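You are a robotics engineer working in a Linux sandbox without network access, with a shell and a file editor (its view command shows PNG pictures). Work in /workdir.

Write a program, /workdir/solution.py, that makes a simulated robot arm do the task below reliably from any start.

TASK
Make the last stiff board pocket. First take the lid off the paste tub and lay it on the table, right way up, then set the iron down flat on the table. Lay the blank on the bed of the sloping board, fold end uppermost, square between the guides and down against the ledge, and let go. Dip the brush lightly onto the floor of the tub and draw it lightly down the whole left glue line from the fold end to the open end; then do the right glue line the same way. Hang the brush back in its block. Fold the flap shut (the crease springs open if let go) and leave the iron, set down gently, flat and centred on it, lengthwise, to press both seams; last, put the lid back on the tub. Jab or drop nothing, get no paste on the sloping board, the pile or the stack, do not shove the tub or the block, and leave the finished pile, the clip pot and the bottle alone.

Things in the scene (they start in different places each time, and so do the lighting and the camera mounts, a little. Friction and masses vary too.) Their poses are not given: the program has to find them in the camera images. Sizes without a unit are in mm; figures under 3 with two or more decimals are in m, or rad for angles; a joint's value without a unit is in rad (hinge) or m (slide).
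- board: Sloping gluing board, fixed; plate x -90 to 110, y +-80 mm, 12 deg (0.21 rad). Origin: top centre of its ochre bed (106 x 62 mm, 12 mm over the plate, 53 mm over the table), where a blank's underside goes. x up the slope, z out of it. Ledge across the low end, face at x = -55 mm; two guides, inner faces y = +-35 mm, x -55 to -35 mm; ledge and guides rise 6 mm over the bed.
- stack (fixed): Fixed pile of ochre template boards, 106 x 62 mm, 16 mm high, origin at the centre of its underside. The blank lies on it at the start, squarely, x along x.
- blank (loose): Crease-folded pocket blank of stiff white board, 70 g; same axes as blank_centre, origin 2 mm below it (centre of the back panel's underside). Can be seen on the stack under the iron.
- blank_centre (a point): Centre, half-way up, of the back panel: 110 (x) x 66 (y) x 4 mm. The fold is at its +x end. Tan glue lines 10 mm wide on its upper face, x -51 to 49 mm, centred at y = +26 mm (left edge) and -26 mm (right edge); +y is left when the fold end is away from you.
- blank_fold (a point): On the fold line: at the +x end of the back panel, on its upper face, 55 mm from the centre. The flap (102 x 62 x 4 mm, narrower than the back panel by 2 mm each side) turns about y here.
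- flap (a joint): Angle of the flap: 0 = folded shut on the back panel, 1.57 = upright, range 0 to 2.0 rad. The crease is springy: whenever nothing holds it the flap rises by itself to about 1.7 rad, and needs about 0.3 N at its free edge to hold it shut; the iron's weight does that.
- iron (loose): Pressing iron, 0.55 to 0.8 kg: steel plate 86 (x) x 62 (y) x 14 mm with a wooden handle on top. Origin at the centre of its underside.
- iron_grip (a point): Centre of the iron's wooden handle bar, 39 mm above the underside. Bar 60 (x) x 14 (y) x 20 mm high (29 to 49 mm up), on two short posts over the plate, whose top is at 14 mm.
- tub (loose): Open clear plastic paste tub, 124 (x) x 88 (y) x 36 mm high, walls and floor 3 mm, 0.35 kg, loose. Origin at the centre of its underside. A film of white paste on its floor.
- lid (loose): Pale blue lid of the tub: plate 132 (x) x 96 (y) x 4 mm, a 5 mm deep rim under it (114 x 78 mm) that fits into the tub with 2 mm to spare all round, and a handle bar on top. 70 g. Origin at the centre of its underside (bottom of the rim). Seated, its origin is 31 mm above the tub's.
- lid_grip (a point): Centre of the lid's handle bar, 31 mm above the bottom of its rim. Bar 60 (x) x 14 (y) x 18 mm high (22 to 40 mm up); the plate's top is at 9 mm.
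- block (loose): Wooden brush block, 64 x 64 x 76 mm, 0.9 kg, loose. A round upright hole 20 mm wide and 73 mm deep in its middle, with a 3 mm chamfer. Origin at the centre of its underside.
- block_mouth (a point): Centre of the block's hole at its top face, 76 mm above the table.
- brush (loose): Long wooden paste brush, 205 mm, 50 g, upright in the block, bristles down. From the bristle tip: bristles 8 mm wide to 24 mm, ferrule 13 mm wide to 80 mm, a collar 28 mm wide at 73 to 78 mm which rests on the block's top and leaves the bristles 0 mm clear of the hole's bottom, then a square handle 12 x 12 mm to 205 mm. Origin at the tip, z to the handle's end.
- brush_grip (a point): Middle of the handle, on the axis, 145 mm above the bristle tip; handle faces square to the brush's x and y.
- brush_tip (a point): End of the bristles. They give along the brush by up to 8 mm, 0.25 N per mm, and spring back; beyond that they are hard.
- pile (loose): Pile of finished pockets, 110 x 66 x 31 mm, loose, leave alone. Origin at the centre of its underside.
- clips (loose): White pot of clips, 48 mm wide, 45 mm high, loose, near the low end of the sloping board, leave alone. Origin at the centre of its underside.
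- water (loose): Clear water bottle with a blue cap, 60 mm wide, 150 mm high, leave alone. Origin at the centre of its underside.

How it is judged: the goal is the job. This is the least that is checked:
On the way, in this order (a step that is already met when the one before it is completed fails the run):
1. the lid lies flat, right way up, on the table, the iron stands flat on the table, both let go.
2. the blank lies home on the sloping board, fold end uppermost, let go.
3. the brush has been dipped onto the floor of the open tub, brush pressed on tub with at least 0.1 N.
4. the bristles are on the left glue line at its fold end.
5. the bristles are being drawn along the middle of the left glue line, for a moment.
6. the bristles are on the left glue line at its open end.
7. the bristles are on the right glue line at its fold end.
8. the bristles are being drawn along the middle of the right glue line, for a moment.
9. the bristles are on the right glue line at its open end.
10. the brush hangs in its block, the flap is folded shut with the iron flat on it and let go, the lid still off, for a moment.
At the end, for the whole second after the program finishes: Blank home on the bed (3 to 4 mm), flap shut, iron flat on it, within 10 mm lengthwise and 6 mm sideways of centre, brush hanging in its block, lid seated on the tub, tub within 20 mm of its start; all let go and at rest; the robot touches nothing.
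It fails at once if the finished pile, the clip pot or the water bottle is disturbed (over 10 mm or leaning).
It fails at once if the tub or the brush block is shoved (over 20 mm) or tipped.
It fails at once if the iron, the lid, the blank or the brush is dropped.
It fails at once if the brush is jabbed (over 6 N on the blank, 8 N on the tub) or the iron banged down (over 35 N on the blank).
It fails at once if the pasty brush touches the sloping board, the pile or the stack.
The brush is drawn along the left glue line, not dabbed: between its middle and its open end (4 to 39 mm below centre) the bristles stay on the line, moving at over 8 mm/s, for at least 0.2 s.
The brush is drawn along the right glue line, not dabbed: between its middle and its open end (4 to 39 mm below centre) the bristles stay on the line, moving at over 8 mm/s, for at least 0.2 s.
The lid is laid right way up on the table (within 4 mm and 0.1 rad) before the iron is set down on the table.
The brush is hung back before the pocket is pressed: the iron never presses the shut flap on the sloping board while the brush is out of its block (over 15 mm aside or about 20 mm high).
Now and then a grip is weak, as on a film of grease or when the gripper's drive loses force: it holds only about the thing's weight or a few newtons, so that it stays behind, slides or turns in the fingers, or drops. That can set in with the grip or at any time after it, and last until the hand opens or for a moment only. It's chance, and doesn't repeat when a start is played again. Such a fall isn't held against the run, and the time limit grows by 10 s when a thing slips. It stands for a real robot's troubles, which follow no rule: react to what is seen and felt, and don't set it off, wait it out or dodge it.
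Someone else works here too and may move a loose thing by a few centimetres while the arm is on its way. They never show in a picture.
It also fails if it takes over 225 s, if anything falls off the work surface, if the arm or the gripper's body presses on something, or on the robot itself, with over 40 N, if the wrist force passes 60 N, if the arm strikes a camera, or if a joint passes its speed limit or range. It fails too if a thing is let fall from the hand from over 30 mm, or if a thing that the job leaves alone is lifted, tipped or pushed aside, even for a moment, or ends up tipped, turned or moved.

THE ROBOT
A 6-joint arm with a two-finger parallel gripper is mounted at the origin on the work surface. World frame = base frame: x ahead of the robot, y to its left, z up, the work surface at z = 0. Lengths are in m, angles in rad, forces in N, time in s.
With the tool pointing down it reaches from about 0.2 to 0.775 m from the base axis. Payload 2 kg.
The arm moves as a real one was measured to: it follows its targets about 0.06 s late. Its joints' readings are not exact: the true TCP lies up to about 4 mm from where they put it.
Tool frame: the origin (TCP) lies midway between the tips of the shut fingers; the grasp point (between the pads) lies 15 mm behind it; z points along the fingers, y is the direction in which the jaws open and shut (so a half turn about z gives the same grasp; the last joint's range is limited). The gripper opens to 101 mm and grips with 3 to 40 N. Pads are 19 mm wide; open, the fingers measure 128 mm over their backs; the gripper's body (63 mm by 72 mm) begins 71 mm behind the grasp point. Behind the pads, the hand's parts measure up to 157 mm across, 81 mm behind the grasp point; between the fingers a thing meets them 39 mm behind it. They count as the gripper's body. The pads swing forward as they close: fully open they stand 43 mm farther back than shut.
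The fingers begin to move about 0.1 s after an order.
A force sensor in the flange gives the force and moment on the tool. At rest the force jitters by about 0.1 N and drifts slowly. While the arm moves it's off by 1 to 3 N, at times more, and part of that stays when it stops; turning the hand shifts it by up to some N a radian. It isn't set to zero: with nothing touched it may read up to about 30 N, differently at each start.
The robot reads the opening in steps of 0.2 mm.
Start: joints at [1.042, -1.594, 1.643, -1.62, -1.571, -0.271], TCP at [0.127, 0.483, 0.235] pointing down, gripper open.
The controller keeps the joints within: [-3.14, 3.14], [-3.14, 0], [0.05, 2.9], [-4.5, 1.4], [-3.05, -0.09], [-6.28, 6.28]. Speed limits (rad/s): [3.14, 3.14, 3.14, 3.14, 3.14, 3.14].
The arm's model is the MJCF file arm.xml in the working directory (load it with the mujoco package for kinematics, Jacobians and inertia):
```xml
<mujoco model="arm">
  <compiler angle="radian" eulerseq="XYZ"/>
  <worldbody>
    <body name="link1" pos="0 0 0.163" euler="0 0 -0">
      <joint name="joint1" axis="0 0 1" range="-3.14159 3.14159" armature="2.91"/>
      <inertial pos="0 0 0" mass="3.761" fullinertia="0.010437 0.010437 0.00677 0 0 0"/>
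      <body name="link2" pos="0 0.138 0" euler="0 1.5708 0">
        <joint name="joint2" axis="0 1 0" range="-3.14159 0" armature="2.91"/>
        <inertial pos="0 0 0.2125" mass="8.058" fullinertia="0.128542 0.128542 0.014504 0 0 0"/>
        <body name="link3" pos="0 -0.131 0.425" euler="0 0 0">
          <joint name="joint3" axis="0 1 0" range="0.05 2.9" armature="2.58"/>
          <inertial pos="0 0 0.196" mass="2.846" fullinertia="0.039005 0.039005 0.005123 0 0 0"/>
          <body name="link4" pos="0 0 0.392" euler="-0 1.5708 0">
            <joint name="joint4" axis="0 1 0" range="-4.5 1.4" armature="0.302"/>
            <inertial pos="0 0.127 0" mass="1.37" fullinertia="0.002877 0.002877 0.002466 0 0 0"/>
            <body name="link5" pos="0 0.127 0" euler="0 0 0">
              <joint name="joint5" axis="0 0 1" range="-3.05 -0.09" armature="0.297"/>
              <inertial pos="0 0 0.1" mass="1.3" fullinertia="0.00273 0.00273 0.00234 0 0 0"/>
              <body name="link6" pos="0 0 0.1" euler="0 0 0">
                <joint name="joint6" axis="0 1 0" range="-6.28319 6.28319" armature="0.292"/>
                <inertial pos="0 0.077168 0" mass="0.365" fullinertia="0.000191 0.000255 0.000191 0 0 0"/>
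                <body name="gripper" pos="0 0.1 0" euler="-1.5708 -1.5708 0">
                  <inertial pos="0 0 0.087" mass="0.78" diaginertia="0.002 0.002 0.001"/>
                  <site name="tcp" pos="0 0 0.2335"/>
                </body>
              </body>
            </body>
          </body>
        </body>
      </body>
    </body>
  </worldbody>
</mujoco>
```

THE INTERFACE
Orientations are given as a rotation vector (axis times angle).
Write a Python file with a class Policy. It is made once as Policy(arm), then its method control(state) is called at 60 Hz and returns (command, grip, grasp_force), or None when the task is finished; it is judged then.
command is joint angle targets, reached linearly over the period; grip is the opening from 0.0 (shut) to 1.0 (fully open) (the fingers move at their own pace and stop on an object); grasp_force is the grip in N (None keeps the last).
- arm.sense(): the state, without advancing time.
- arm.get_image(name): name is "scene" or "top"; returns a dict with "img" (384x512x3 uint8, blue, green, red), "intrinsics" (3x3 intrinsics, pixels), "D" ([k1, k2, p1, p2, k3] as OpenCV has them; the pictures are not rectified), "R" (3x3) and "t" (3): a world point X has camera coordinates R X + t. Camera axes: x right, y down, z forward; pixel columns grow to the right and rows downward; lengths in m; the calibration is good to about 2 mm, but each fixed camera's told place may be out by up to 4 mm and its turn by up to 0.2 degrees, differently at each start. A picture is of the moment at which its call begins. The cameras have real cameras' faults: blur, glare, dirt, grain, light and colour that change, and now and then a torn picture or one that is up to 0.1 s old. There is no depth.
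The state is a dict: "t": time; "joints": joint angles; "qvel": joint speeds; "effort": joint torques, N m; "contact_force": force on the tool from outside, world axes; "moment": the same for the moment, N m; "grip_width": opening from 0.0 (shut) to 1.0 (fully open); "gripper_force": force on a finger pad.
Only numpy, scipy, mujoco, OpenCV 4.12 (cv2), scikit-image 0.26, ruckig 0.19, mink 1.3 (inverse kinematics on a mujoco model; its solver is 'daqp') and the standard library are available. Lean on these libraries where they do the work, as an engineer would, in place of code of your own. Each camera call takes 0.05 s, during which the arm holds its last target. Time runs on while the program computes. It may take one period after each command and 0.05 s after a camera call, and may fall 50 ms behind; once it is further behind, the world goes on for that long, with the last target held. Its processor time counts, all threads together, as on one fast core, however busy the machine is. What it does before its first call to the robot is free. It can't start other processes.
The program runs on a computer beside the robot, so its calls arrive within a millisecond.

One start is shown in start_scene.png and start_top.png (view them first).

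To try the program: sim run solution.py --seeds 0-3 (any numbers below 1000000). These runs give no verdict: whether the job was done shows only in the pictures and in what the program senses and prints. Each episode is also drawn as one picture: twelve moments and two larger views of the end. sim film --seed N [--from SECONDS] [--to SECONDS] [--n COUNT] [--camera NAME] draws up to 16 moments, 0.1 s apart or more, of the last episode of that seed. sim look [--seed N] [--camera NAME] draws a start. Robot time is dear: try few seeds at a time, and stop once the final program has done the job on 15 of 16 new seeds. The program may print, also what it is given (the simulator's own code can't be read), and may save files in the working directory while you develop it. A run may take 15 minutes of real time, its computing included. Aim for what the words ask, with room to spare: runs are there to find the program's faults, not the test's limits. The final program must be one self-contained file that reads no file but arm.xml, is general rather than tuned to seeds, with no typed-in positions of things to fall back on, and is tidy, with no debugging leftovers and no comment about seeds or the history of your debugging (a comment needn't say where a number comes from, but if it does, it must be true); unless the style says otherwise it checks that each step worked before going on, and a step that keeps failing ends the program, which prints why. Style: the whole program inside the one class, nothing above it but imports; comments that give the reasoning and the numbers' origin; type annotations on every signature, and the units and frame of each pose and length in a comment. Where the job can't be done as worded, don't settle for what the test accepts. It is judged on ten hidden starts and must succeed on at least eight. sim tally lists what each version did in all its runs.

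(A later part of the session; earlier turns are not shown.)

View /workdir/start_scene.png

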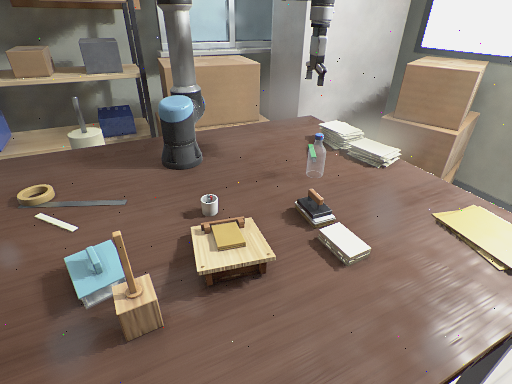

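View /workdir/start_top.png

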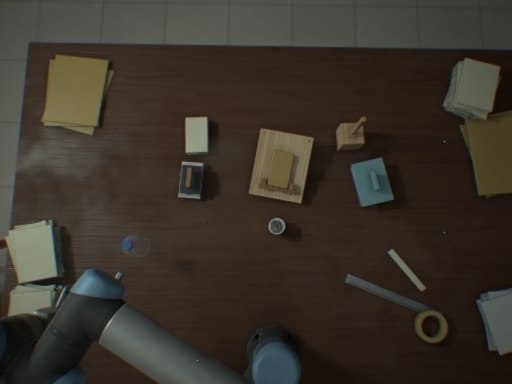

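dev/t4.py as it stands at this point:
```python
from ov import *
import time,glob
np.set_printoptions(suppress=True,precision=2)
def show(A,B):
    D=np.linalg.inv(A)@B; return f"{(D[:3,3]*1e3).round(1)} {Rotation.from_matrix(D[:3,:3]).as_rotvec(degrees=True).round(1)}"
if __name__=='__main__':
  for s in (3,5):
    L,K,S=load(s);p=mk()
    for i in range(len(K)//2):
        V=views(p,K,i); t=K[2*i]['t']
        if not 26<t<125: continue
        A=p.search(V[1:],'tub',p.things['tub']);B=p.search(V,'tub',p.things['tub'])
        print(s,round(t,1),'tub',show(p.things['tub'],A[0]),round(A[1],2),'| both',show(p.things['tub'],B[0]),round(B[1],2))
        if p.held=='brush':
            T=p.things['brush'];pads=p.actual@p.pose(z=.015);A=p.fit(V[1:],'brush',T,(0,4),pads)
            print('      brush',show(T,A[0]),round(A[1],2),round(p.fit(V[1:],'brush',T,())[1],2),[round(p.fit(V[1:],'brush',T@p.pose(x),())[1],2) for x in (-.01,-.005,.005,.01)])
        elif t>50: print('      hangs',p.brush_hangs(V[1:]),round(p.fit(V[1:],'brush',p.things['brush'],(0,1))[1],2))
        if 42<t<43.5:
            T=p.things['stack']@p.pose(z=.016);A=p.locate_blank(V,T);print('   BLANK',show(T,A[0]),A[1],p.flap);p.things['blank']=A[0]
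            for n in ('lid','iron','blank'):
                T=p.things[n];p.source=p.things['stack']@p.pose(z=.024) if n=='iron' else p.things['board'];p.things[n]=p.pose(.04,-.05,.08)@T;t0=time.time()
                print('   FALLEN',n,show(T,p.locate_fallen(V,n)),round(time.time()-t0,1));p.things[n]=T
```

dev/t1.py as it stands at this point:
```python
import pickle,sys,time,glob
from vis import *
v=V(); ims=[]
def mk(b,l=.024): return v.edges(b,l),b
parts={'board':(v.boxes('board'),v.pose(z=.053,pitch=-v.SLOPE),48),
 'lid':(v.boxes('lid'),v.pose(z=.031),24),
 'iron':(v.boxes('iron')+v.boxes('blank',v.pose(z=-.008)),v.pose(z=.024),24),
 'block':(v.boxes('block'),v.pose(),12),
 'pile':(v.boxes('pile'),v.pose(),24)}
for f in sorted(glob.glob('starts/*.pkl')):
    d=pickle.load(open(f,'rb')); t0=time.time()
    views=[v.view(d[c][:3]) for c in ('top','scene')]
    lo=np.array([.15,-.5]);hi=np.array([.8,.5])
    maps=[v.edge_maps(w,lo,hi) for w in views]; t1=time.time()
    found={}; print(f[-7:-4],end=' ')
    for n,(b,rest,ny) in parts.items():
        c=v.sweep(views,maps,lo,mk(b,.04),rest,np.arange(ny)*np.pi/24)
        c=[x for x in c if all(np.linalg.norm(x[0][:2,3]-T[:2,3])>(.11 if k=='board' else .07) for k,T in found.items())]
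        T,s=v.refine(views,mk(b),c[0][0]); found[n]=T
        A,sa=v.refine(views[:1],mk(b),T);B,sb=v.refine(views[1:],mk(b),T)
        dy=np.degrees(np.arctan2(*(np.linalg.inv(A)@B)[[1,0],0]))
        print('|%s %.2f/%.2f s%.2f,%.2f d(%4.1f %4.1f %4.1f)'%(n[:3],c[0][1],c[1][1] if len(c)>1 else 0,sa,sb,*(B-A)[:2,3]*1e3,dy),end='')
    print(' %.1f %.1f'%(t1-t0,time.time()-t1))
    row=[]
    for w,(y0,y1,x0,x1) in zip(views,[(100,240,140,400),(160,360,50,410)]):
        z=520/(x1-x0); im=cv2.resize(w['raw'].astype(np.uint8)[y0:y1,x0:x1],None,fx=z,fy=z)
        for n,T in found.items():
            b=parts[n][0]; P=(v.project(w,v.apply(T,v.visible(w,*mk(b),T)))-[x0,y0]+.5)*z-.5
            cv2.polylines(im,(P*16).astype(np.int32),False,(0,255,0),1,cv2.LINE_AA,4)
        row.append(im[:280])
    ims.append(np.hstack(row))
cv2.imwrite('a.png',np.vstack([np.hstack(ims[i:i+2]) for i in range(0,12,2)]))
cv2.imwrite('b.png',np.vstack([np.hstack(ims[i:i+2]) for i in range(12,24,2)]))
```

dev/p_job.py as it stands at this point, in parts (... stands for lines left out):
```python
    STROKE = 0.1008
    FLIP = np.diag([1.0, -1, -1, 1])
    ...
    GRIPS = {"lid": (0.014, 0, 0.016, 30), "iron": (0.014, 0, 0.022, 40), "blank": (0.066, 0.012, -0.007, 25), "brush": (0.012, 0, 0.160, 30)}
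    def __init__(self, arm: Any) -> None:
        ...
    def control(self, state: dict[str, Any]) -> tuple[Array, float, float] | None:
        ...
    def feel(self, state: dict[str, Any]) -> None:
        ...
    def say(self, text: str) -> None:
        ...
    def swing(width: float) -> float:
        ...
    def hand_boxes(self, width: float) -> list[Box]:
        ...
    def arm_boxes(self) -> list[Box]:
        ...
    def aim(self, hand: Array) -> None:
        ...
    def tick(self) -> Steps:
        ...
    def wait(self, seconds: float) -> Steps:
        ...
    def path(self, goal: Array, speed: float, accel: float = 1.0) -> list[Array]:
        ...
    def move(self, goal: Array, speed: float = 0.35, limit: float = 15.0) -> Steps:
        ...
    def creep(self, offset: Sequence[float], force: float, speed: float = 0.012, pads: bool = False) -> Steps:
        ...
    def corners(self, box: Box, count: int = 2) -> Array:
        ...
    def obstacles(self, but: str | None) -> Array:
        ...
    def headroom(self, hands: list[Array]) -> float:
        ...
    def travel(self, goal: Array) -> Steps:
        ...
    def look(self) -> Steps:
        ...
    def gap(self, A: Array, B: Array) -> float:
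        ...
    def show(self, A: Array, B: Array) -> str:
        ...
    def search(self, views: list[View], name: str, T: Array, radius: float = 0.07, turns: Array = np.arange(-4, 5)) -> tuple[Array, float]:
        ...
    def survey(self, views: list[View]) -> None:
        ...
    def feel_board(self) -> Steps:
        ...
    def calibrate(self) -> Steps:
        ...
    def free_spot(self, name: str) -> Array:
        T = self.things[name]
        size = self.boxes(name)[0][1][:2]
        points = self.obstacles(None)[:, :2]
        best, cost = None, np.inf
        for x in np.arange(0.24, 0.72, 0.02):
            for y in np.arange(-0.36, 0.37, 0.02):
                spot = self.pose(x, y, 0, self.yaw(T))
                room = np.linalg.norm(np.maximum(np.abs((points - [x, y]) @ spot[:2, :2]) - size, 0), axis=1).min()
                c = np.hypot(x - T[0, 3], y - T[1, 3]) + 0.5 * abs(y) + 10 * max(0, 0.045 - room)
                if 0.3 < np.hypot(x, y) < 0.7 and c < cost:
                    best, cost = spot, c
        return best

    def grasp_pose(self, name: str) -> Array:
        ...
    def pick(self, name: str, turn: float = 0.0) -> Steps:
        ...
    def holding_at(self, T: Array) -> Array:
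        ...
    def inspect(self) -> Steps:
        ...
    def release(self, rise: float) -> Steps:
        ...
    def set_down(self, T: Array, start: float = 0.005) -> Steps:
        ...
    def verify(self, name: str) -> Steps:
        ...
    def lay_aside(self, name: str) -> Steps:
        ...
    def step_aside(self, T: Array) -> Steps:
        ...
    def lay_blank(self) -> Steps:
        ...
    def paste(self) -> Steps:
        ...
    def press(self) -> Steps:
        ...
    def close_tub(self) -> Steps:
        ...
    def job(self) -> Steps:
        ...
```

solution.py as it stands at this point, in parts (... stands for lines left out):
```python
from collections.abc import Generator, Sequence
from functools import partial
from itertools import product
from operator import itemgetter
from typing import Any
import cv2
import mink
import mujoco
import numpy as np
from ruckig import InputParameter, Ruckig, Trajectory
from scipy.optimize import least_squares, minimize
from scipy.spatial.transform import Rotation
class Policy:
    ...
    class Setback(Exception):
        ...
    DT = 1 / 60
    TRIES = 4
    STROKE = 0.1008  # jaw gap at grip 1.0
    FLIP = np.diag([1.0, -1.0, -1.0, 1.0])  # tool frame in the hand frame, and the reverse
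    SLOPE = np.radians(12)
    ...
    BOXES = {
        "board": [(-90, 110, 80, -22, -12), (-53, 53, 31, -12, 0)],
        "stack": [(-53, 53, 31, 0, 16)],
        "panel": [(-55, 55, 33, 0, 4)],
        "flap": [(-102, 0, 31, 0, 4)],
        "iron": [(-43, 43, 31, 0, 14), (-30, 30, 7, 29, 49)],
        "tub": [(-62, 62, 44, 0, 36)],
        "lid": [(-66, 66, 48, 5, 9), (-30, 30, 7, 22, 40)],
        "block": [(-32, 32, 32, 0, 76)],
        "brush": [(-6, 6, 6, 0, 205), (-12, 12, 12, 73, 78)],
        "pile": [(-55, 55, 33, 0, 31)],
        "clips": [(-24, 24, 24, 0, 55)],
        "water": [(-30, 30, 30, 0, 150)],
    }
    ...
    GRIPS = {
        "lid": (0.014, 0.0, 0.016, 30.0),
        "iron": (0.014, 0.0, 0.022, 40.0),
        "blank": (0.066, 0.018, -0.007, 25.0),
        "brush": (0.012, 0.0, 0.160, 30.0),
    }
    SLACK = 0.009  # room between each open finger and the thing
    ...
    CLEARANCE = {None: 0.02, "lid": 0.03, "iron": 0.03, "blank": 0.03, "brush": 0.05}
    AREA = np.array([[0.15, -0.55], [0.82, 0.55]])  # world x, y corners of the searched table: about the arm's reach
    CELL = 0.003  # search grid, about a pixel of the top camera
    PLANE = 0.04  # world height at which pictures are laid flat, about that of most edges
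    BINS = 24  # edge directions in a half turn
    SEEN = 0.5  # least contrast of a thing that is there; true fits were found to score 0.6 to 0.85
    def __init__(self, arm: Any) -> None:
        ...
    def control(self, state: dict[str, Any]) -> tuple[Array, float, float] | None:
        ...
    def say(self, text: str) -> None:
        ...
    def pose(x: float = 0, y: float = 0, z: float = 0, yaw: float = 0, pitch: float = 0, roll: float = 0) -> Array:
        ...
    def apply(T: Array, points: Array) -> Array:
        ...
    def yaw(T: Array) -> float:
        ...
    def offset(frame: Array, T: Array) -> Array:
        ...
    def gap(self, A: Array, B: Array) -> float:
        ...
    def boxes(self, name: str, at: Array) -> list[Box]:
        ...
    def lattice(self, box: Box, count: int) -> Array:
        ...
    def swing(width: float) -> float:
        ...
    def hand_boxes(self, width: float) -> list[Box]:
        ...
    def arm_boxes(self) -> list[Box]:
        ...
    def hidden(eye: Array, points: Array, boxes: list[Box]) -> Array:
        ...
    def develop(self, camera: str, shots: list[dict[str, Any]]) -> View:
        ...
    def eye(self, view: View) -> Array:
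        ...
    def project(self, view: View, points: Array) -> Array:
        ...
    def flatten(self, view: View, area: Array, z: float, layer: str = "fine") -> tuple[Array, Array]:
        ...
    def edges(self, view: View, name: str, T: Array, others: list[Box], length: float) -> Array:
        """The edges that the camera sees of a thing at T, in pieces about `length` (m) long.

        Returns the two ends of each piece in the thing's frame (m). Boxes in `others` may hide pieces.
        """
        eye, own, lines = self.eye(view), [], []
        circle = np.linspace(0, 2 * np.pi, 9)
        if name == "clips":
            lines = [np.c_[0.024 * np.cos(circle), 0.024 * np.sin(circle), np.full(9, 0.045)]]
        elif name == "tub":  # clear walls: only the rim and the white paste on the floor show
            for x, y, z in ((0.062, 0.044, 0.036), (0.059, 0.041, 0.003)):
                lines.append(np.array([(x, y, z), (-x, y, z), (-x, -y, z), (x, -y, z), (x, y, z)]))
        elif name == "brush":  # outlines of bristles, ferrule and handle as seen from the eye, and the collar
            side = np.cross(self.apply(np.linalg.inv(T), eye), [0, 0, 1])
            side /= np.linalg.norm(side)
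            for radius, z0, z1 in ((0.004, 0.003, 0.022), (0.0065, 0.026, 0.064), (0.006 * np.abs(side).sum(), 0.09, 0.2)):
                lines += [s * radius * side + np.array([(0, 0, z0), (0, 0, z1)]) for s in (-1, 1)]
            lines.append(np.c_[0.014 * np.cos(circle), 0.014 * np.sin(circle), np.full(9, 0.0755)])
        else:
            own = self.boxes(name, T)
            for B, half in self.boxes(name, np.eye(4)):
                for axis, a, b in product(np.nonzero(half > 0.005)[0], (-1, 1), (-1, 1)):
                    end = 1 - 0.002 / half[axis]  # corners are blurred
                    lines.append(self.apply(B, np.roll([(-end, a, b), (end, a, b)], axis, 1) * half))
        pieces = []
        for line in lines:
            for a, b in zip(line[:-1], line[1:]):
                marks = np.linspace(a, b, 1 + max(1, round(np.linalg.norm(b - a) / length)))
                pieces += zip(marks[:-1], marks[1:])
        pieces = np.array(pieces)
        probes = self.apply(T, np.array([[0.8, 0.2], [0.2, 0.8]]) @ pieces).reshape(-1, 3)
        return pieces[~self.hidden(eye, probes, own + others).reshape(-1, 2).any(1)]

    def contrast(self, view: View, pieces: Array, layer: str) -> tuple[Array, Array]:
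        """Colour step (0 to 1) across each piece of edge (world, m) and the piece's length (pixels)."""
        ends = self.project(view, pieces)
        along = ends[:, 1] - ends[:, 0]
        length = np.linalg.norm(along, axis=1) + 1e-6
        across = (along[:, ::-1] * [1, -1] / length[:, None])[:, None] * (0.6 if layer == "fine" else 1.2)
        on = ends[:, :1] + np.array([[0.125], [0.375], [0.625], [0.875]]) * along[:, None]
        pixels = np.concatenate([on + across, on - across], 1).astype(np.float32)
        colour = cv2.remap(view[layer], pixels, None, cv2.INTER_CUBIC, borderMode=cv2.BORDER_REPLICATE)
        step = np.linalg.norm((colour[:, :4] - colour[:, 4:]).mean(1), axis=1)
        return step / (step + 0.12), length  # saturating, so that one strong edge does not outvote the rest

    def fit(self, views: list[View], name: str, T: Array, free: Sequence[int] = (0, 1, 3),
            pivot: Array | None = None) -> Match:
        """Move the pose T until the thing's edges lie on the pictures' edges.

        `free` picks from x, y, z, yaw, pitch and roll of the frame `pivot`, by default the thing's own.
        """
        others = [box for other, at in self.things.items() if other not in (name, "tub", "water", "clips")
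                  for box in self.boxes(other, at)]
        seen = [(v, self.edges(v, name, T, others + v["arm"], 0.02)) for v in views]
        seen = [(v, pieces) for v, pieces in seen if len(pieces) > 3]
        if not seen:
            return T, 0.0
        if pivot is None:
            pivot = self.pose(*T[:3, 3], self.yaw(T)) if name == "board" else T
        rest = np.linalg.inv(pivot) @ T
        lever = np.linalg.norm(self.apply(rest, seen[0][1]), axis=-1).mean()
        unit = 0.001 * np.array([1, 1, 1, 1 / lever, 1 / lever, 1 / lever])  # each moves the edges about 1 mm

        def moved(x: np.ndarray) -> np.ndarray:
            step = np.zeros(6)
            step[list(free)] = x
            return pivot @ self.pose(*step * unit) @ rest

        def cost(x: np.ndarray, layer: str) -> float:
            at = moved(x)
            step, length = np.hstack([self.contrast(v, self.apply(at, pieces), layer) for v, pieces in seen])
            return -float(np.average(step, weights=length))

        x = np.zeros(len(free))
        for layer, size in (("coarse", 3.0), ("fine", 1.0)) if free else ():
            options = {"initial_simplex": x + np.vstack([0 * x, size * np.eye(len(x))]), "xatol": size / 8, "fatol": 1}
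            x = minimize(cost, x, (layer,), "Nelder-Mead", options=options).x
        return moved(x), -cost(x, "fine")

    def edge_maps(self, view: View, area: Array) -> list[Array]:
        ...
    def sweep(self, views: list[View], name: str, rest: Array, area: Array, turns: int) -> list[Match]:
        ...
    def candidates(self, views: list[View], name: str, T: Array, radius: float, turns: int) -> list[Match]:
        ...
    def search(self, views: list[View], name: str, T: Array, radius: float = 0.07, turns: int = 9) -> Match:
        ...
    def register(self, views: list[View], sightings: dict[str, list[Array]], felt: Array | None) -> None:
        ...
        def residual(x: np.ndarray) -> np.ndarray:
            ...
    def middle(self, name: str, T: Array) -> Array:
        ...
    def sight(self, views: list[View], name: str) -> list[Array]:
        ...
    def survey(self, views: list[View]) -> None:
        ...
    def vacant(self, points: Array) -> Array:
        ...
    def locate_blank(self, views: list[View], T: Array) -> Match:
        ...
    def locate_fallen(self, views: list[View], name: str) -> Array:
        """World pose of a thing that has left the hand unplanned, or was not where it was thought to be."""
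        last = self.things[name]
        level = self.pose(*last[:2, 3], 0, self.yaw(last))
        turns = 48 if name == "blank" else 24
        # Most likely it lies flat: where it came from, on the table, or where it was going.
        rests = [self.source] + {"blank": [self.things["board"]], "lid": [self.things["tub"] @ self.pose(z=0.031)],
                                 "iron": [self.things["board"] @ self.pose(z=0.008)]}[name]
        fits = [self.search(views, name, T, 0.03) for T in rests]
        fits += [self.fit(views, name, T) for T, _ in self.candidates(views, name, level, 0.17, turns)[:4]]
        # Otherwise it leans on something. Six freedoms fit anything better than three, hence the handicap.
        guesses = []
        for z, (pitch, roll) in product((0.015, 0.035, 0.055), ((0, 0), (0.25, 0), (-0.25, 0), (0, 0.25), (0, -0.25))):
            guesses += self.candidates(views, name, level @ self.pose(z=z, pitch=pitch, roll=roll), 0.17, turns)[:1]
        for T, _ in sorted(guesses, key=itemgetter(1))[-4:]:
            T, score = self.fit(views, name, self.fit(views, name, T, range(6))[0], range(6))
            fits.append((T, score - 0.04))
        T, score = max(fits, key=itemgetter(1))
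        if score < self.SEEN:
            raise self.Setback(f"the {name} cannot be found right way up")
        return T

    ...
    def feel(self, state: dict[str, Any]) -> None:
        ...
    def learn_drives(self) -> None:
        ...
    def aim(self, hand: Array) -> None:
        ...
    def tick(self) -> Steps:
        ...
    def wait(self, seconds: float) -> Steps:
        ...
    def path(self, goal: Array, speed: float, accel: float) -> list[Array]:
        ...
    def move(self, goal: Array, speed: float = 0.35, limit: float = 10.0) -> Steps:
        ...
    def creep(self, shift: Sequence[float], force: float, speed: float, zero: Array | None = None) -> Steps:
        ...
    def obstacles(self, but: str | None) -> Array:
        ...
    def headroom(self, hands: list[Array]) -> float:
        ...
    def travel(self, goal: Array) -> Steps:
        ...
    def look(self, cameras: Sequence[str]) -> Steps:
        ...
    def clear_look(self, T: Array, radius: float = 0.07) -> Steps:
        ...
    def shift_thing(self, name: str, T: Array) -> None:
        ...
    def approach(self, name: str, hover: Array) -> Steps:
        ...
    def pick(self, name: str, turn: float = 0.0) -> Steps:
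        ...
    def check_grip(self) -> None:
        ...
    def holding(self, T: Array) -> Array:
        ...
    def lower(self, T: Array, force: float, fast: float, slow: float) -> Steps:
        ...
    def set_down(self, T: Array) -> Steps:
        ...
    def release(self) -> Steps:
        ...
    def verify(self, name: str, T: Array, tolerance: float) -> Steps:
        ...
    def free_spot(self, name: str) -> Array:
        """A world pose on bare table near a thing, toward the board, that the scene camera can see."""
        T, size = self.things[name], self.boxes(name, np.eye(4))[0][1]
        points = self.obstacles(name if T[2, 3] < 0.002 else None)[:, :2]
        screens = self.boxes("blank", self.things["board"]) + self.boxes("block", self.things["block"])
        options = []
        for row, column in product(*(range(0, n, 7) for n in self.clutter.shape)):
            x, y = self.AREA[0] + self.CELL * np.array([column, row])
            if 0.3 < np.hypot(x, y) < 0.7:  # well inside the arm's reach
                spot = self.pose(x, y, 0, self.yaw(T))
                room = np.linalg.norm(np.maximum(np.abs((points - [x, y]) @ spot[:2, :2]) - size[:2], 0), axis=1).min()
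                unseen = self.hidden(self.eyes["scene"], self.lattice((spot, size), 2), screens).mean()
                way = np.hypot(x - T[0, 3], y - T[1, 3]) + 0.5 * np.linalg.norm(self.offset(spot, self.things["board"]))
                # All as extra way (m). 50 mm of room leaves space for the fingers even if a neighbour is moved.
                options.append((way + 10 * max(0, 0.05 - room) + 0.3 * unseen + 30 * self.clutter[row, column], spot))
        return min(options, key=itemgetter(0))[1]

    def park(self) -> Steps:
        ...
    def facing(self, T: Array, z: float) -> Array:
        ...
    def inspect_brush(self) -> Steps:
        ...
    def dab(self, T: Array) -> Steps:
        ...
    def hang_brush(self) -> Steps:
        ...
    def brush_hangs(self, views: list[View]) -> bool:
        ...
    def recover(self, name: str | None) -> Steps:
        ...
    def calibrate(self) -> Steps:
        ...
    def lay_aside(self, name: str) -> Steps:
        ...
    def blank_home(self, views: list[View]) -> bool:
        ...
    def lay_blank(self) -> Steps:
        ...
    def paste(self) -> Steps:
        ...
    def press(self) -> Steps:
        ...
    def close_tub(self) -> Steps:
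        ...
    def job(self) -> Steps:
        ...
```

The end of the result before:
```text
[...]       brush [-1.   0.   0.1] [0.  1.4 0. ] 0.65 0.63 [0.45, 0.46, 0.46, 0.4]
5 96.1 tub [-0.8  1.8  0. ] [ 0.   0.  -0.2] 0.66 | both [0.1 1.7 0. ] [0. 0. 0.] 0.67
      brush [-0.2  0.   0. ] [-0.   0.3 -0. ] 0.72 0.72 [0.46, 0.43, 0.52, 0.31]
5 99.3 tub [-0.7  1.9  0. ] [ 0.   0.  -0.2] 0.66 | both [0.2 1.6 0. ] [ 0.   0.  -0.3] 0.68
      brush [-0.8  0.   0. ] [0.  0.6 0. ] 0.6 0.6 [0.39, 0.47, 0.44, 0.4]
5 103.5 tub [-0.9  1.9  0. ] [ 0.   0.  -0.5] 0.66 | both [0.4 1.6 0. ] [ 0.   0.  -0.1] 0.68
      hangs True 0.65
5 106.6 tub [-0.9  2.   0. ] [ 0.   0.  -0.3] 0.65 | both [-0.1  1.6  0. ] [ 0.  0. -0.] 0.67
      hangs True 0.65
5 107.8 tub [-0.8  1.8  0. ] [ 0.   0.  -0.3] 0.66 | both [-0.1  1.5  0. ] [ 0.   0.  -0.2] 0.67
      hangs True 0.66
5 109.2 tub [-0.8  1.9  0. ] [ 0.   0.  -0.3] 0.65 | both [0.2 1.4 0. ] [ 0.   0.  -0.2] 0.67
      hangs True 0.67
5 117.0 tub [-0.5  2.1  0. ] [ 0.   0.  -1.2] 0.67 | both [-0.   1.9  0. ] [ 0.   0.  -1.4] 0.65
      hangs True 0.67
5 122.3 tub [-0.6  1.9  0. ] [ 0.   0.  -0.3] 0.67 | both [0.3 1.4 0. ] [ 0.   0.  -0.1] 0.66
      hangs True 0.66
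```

```bash
cd /workdir/dev; cat > t5.py <<'E'
from t4 import *
ims=[]
for s in (3,5):
    L,K,S=load(s);p=mk()
    i=int(np.argmin([abs(k['t']-58) for k in K[::2]]));V=views(p,K,i);T=p.things['tub'];row=[]
    for v in V:
        r=28 if v['camera']=='top' else (36 if s==3 else 48);Z=520;c=p.project(v,T[:3,3]+[0,0,.018]); z=Z/(2*r); A=np.array([[z,0,Z/2-z*c[0]],[0,z,Z/2-z*c[1]]])
        im=cv2.warpAffine(v['raw'],A,(Z,Z),flags=cv2.INTER_CUBIC);im2=im.copy()
        E=p.edges(v,'tub',T,[],.02);cv2.polylines(im2,((p.project(v,p.apply(T,E))*z+A[:,2])*16).astype(np.int32),False,(0,200,0),1,cv2.LINE_AA,4);row+=[im,im2]
    ims.append(np.hstack(row))
    print({k:show(np.eye(4),f) for k,f in p.camera_fix.items()})
    B=p.things['block']
    for vv in (V[:1],V[1:],V):
        F,sc=p.fit(vv,'brush',p.things['brush'],(0,1));print(s,len(vv),(F-B)[:2,3]*1e3,sc,(p.fit(vv,'block',B)[0]-B)[:2,3]*1e3)
cv2.imwrite('b.png',np.vstack(ims))
E
python3 t5.py
cat > t6.py <<'E'
from t4 import *
for f in sorted(glob.glob('starts/*.pkl')):
    p=mk(); d=pickle.load(open(f,'rb')); p.feel(d['s'])
    V=[p.develop(c,d[c][:3]) for c in ('top','scene')]; p.survey(V)
    p.register(V,{n:p.sight(V,n) for n in ("board", "lid", "block", "iron", "pile")},None)
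    for n in ('lid','block','iron'): p.things[n]=p.fit(V,n,p.things[n])[0]
    B=p.things['block']; R=[p.fit(V,'brush',B@p.pose(z=.003,yaw=a),(0,1)) for a in np.arange(6)*np.pi/12]
    p.things['tub']=p.things['lid']@p.pose(z=-.031)
    print(f[-7:-4],(R[0][0]-B)[:2,3]*1e3,np.array([r[1] for r in R]),'water',p.things['water'][:2,3],'spots',p.free_spot('lid')[:2,3],p.free_spot('iron')[:2,3],'clut',p.clutter.max().round(4),p.clutter[60,30].round(4),show(p.things['iron'],p.fit(V,'panel',p.things['iron']@p.pose(z=-.008))[0]))
E
OMP_NUM_THREADS=1 python3 t6.py
```

View /workdir/dev/b.png

```text
{'top': '[-0.2 -1.1  0.1] [ 0.1 -0.   0. ]', 'scene': '[ 3.4 -0.4 -0.1] [-0. -0.  0.]'}
3 1 [ 0.1  -1.28] 0.5775369551938505 [0.65 0.2 ]
3 1 [ 2.92 -3.63] 0.6791820369169423 [-0.18 -0.17]
3 2 [ 2.15 -2.66] 0.6336770901501734 [-0.04 -0.04]
{'top': '[-1.4 -0.  -0.1] [-0.  -0.1  0. ]', 'scene': '[ 2.5 -0.1  0. ] [-0.  0. -0.]'}
5 1 [8.36 2.58] 0.5770099303338425 [0.56 0.1 ]
5 1 [ 2.51 -2.08] 0.6542173201247686 [-0.2   0.54]
5 2 [ 1.69 -0.98] 0.6041696774431234 [-0.01  0.24]
000 [ 0.11 -0.08] [0.62 0.58 0.52 0.55 0.62 0.57] water [0.3  0.42] spots [0.36 0.18] [ 0.38 -0.15] clut 0.0655 0.0576 [-3.8  0.4 -8. ] [0.  0.  2.6]
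001 [ 2.01 -2.57] [0.65 0.66 0.66 0.63 0.67 0.67] water [0.31 0.4 ] spots [0.3  0.14] [ 0.46 -0.17] clut 0.068 0.0611 [-2.1  0.4 -8. ] [0.  0.  0.8]
002 [5.28 0.13] [0.61 0.6  0.59 0.62 0.64 0.63] water [0.32 0.4 ] spots [0.51 0.44] [ 0.36 -0.15] clut 0.0647 0.0583 [-3.3 -4.1 -8. ] [0.  0.  1.8]
003 [ 2.39 -2.68] [0.64 0.64 0.68 0.67 0.67 0.66] water [0.31 0.4 ] spots [0.28 0.21] [ 0.36 -0.24] clut 0.0625 0.0542 [-3.8  1.8 -8. ] [0.  0.  1.1]
004 [-0.26  0.38] [0.55 0.51 0.5  0.54 0.56 0.5 ] water [0.3 0.4] spots [0.51 0.42] [ 0.38 -0.15] clut 0.0711 0.0623 [-0.7  1.9 -8. ] [0. 0. 1.]
005 [ 2.29 -2.13] [0.59 0.61 0.53 0.58 0.6  0.6 ] water [0.32 0.39] spots [ 0.3  -0.13] [0.34 0.16] clut 0.0637 0.056 [ 1.7 -0.6 -8. ] [0.  0.  1.3]
006 [-1.76 -0.26] [0.55 0.57 0.57 0.52 0.46 0.49] water [0.3  0.38] spots [ 0.36 -0.17] [0.42 0.16] clut 0.059 0.0508 [-2.7 -2.1 -8. ] [ 0.   0.  -2.8]
007 [-1.78 -0.11] [0.54 0.48 0.5  0.54 0.47 0.46] water [0.3 0.4] spots [0.51 0.44] [ 0.42 -0.17] clut 0.0485 0.0407 [-0.8  1.3 -8. ] [ 0.   0.  -1.2]
008 [ 2.42 -2.96] [0.59 0.59 0.56 0.55 0.56 0.59] water [0.29 0.39] spots [ 0.3  -0.15] [0.36 0.23] clut 0.0571 0.0497 [ 1.4 -1.9 -8. ] [ 0.  0. -0.]
009 [ 4.14 -1.05] [0.55 0.54 0.53 0.54 0.53 0.53] water [0.32 0.4 ] spots [ 0.32 -0.11] [0.49 0.16] clut 0.0538 0.0446 [-1.2  1.5 -8. ] [0.  0.  0.9]
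010 [ 3.19 -0.48] [0.59 0.59 0.6  0.56 0.52 0.55] water [0.3  0.39] spots [0.34 0.12] [ 0.38 -0.15] clut 0.0797 0.0711 [-0.5  3.3 -8. ] [0.  0.  1.9]
011 [-0.37 -0.43] [0.59 0.51 0.45 0.46 0.44 0.54] water [0.31 0.38] spots [ 0.32 -0.19] [0.4  0.18] clut 0.0302 0.0189 [-3.7 -1.6 -8. ] [ 0.   0.  -0.6]
012 [-2.06  0.21] [0.65 0.63 0.56 0.54 0.56 0.61] water [0.32 0.4 ] spots [0.49 0.42] [ 0.38 -0.15] clut 0.061 0.0545 [ 1.2  3.9 -8. ] [0.  0.  3.3]
013 [-2.74  0.86] [0.6  0.54 0.53 0.53 0.52 0.58] water [0.32 0.38] spots [0.3  0.21] [ 0.38 -0.17] clut 0.0484 0.0426 [ 0.2 -0.  -8. ] [ 0.   0.  -0.3]
014 [ 1.47 -3.19] [0.61 0.61 0.61 0.59 0.59 0.6 ] water [0.28 0.39] spots [ 0.32 -0.17] [0.51 0.16] clut 0.0543 0.0476 [-1.4 -2.9 -8. ] [ 0.  0. -0.]
015 [-1.15 -0.8 ] [0.64 0.63 0.49 0.49 0.5  0.55] water [0.31 0.4 ] spots [ 0.36 -0.13] [0.51 0.37] clut 0.0569 0.05 [ 3.  -1.3 -8. ] [0.  0.  1.9]
016 [-1.51  0.6 ] [0.54 0.48 0.5  0.46 0.5  0.56] water [0.3  0.41] spots [0.46 0.4 ] [ 0.38 -0.15] clut 0.0477 0.0418 [-2.   2.3 -8. ] [ 0.   0.  -2.6]
017 [5.09 0.85] [0.55 0.46 0.46 0.46 0.46 0.53] water [0.32 0.4 ] spots [ 0.34 -0.15] [0.4  0.14] clut 0.0582 0.0516 [ 1.4 -2.8 -8. ] [ 0.   0.  -0.3]
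018 [-0.75 -0.68] [0.56 0.53 0.47 0.49 0.55 0.56] water [0.29 0.39] spots [ 0.36 -0.15] [0.36 0.21] clut 0.0375 0.0331 [-0.3 -2.1 -8. ] [ 0.   0.  -1.1]
019 [ 1.76 -2.38] [0.62 0.63 0.65 0.65 0.65 0.63] water [0.3 0.4] spots [ 0.32 -0.11] [0.34 0.23] clut 0.0528 0.0472 [-2.4 -2.2 -8. ] [0.  0.  0.6]
020 [ 0.22 -0.28] [0.63 0.56 0.56 0.55 0.61 0.65] water [0.31 0.39] spots [ 0.32 -0.19] [0.34 0.16] clut 0.0501 0.0423 [-0.5 -2.  -8. ] [ 0.   0.  -0.4]
021 [ 2.35 -3.18] [0.55 0.55 0.58 0.57 0.57 0.57] water [0.3  0.41] spots [ 0.34 -0.13] [ 0.38 -0.13] clut 0.058 0.0516 [-4.6 -0.4 -8. ] [0.  0.  0.3]
022 [ 6.98 -7.14] [0.65 0.67 0.69 0.66 0.67 0.68] water [0.3  0.41] spots [ 0.3  -0.15] [ 0.55 -0.42] clut 0.0472 0.0405 [ 5.  -0.6 -8. ] [0.  0.  1.1]
023 [2.42 0.67] [0.6  0.56 0.51 0.54 0.54 0.57] water [0.28 0.41] spots [0.32 0.16] [ 0.46 -0.15] clut 0.0607 0.0526 [-1.7 -0.8 -8. ] [0.  0.  0.7]
```

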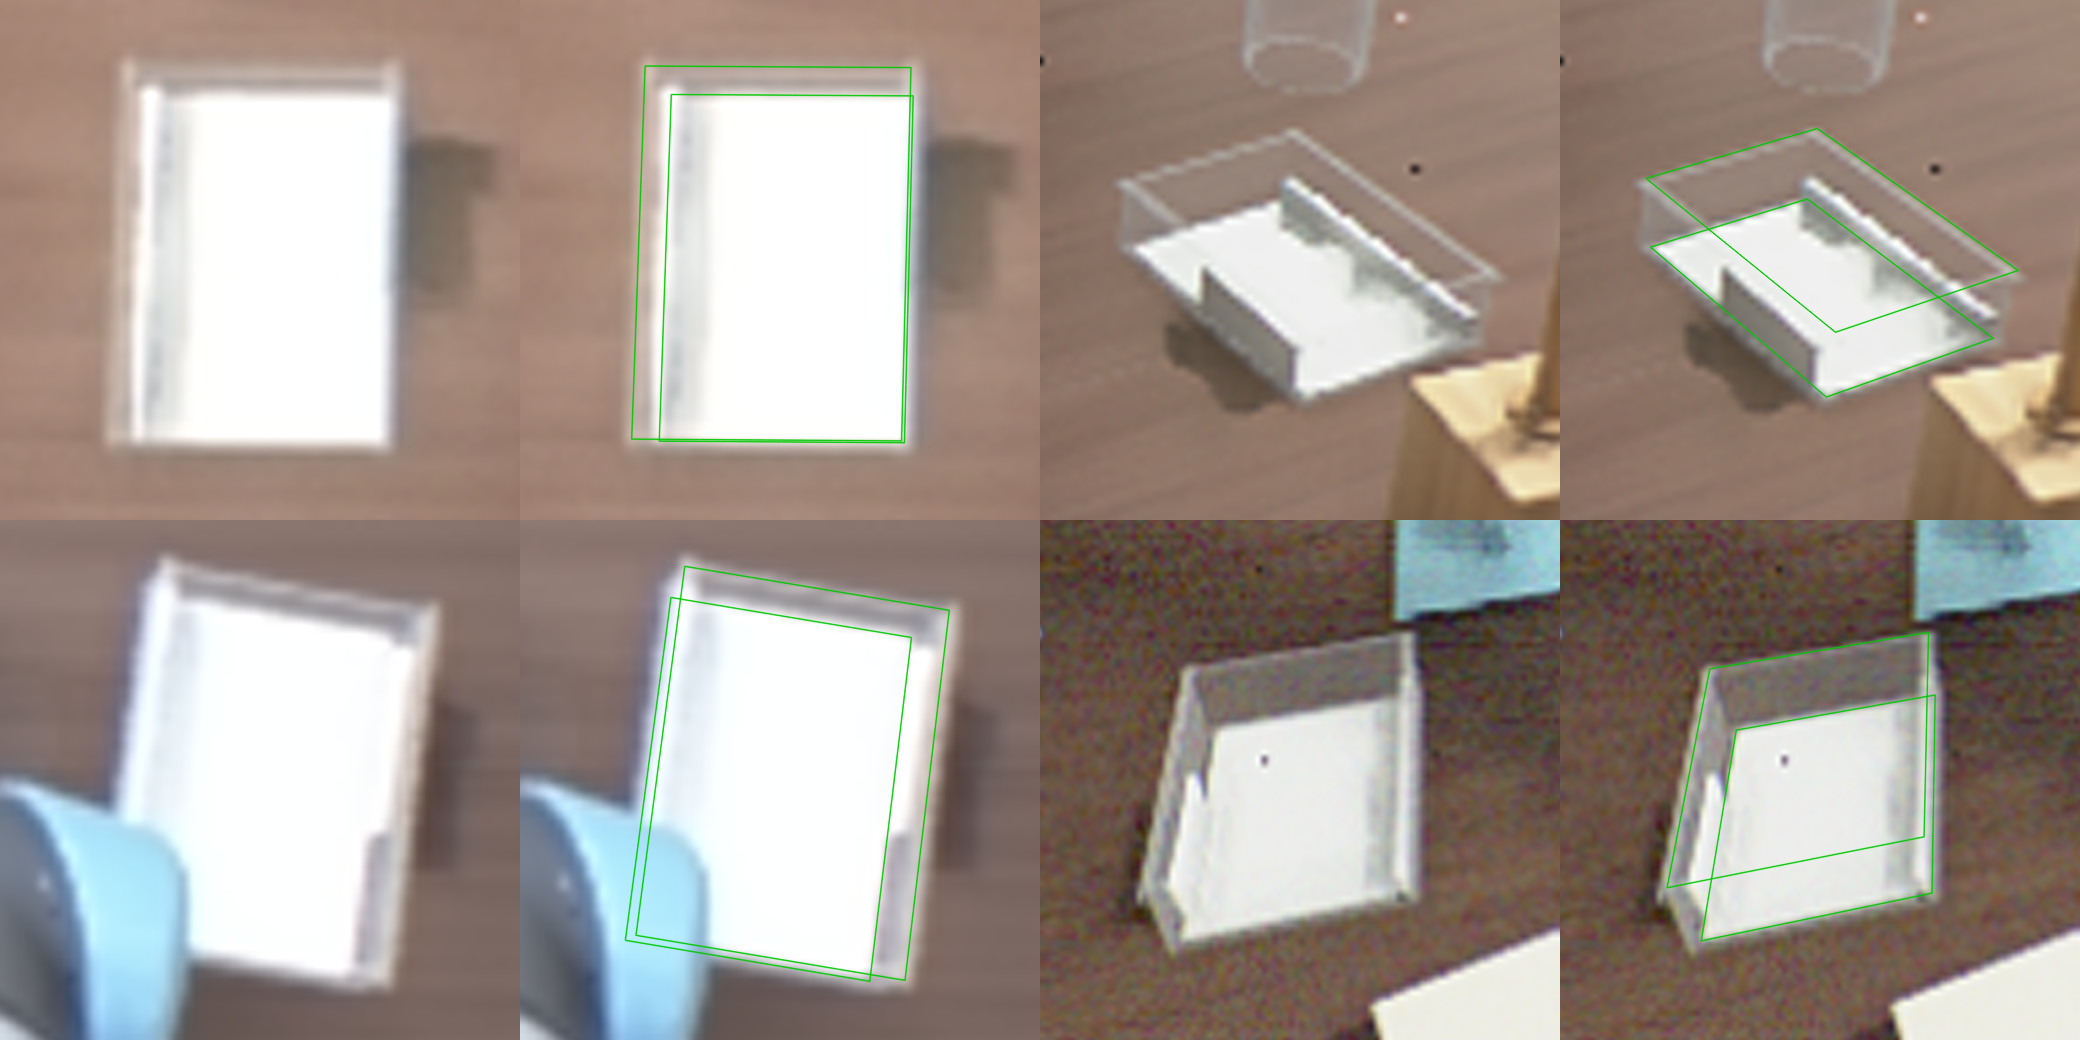

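```bash
cd /workdir; python3 - <<'E'
s=open('solution.py').read()
def rep(a,b):
    global s
    assert s.count(a)==1,(s.count(a),a); s=s.replace(a,b)
rep('''    def contrast(self, view: View, pieces: Array, layer: str) -> tuple[Array, Array]:
        """Colour step (0 to 1) across each piece of edge (world, m) and the piece's length (pixels)."""''','''    def contrast(self, view: View, pieces: Array, layer: str, signed: bool) -> tuple[Array, Array]:
        """Colour step (0 to 1) across each piece of edge (world, m) and the piece's length (pixels).

        If `signed`, a step only counts when it is brighter on the piece's left.
        """''')
rep('''        step = np.linalg.norm((colour[:, :4] - colour[:, 4:]).mean(1), axis=1)
''','''        step = (colour[:, :4] - colour[:, 4:]).mean(1)
        step = np.linalg.norm(np.maximum(step, 0) if signed else step, axis=1)
''')
rep('''            step, length = np.hstack([self.contrast(v, self.apply(at, pieces), layer) for v, pieces in seen])''','''            step, length = np.hstack([self.contrast(v, self.apply(at, E), layer, name == "tub") for v, E in seen])''')
rep('''# clear walls: only the rim and the white paste on the floor show''','''# clear walls: only the rim and the paste show; anticlockwise, as both are paler inside''')
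rep('''            lines.append(np.c_[0.014 * np.cos(circle), 0.014 * np.sin(circle), np.full(9, 0.0755)])''','''            collar = np.c_[0.014 * np.cos(circle), 0.014 * np.sin(circle), np.full(9, 0.0755)]
            collar[:, 2] -= 0.0025 * np.sign(np.cross(collar, side)[:, 2] * -1)  # lower edge in front, upper behind
            lines.append(collar)''')
s=s.replace('collar[:, 2] -= 0.0025 * np.sign(np.cross(collar, side)[:, 2] * -1)','collar[:, 2] += 0.0025 * np.sign(np.cross(collar, side)[:, 2])')
rep('''        others = [box for other, at in self.things.items() if other not in (name, "tub", "water", "clips")
                  for box in self.boxes(other, at)]
        seen =''','''        others = self.screens(name)
        seen =''')
rep('''    def fit(self, views''','''    def screens(self, name: str) -> list[Box]:
        """World boxes of the other things that can hide this one; the clear and the round ones are left out."""
        return [box for other, at in self.things.items() if other not in (name, "tub", "water", "clips")
                for box in self.boxes(other, at)]

    def fit(self, views''')
rep('''        T, score = max(fits, key=itemgetter(1))
        if score < self.SEEN:''','''        # A pose inside another thing is no find, however well the few edges that stick out may fit.
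        for i, (T, score) in enumerate(fits):
            pieces = [sum(len(self.edges(v, name, T, others, 0.02)) for v in views) for others in (self.screens(name), [])]
            fits[i] = T, score - 0.5 * max(0, 0.85 - pieces[0] / pieces[1])
        T, score = max(fits, key=itemgetter(1))
        if score < self.SEEN:''')
rep("+ 0.5 * np.linalg.norm(self.offset(spot","+ 0.8 * np.linalg.norm(self.offset(spot")
rep("50 mm of room leaves","45 mm of room leaves"); rep("max(0, 0.05 - room)","max(0, 0.045 - room)")
open('solution.py','w').write(s)
E
cd dev; OMP_NUM_THREADS=1 python3 t4.py | awk '/FALLEN|BLANK|brush/ || NR%4==0'
```

```text
3 37.9 tub [ 0.7 -2.5  0. ] [0.  0.  0.4] 0.53 | both [-0.6 -2.8  0. ] [0.  0.  1.1] 0.59
   BLANK [-6.1 -0.3  0. ] [ 0.   0.  -0.7] 0.8181610999562365 1.8600000000000003
   FALLEN lid [ 1.8 -0.4  0.4] [-0.  -0.  -0.1] 12.2
   FALLEN iron [-0.9  1.6 -0.3] [-0.  -0.1  0.8] 10.1
   FALLEN blank [0.5 0.4 0.6] [0.  0.5 0.4] 14.0
3 52.0 tub [ 0.2 -2.5  0. ] [0.  0.  0.2] 0.52 | both [-0.5 -2.6  0. ] [0.  0.  0.7] 0.58
3 60.9 tub [ 0.8 -2.6  0. ] [0.  0.  0.5] 0.52 | both [0.5 1.4 0. ] [ 0.   0.  -0.8] 0.6
      brush [-2.7 -0.   0. ] [ 0.  -0.4  0. ] 0.56 0.45 [0.25, 0.51, 0.25, 0.26]
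3 67.5 tub [ 0.9 -6.5  0. ] [ 0.   0.  -1.8] 0.56 | both [ 0.9 -6.5  0. ] [ 0.   0.  -1.8] 0.56
      brush [-5.9 -0.   0. ] [0.  0.4 0. ] 0.62 0.51 [0.37, 0.6, 0.37, 0.42]
      brush [-2. -0.  0.] [0.  0.7 0. ] 0.68 0.66 [0.45, 0.46, 0.42, 0.39]
3 79.7 tub [ 0.8 -2.6  0. ] [0.  0.  0.6] 0.52 | both [0.3 1.3 0. ] [ 0.   0.  -0.9] 0.59
      brush [1.  0.  0.1] [ 0.   1.6 -0. ] 0.46 0.59 [0.42, 0.44, 0.44, 0.3]
      brush [-5.8 -0.   0. ] [-0.   0.3  0. ] 0.63 0.5 [0.37, 0.6, 0.36, 0.42]
3 88.5 tub [ 0.7 -2.5  0. ] [0.  0.  0.3] 0.53 | both [-0.7 -2.8  0. ] [0.  0.  1.2] 0.59
      brush [-0.8  0.   0. ] [-0.   0.4 -0. ] 0.65 0.64 [0.37, 0.46, 0.4, 0.34]
      brush [-0.2  0.   0. ] [-0. -0.  0.] 0.63 0.63 [0.44, 0.44, 0.48, 0.44]
3 98.4 tub [ 0.7 -2.6  0. ] [0.  0.  0.3] 0.52 | both [0.4 1.3 0. ] [ 0.   0.  -0.8] 0.6
      brush [-3.2 -0.   0. ] [-0.  -0.2 -0. ] 0.57 0.45 [0.24, 0.51, 0.26, 0.26]
3 105.8 tub [ 0.4 -2.5  0. ] [0.  0.  0.4] 0.53 | both [-0.5 -2.8  0. ] [0. 0. 1.] 0.59
3 118.9 tub [ 0.7 -2.6  0. ] [0.  0.  0.4] 0.53 | both [-0.7 -2.9  0. ] [0. 0. 1.] 0.59
5 28.8 tub [0.  0.1 0. ] [ 0.   0.  -0.1] 0.56 | both [0.3 0.2 0. ] [ 0.   0.  -0.1] 0.62
5 42.5 tub [0.6 0.2 0. ] [ 0.   0.  -0.1] 0.57 | both [0.7 0.2 0. ] [ 0.   0.  -0.1] 0.62
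   BLANK [1.8 0.5 0. ] [ 0.   0.  -0.8] 0.8043607622444756 1.8600000000000003
   FALLEN lid [-0.  -0.8  0.3] [-0.  -0.   0.8] 11.1
Traceback (most recent call last):
  File "/workdir/dev/t4.py", line 22, in <module>
    print('   FALLEN',n,show(T,p.locate_fallen(V,n)),round(time.time()-t0,1));p.things[n]=T
                               ~~~~~~~~~~~~~~~^^^^^
  File "<string>", line 486, in locate_fallen
ov.Policy.Setback: the iron cannot be found right way up
```

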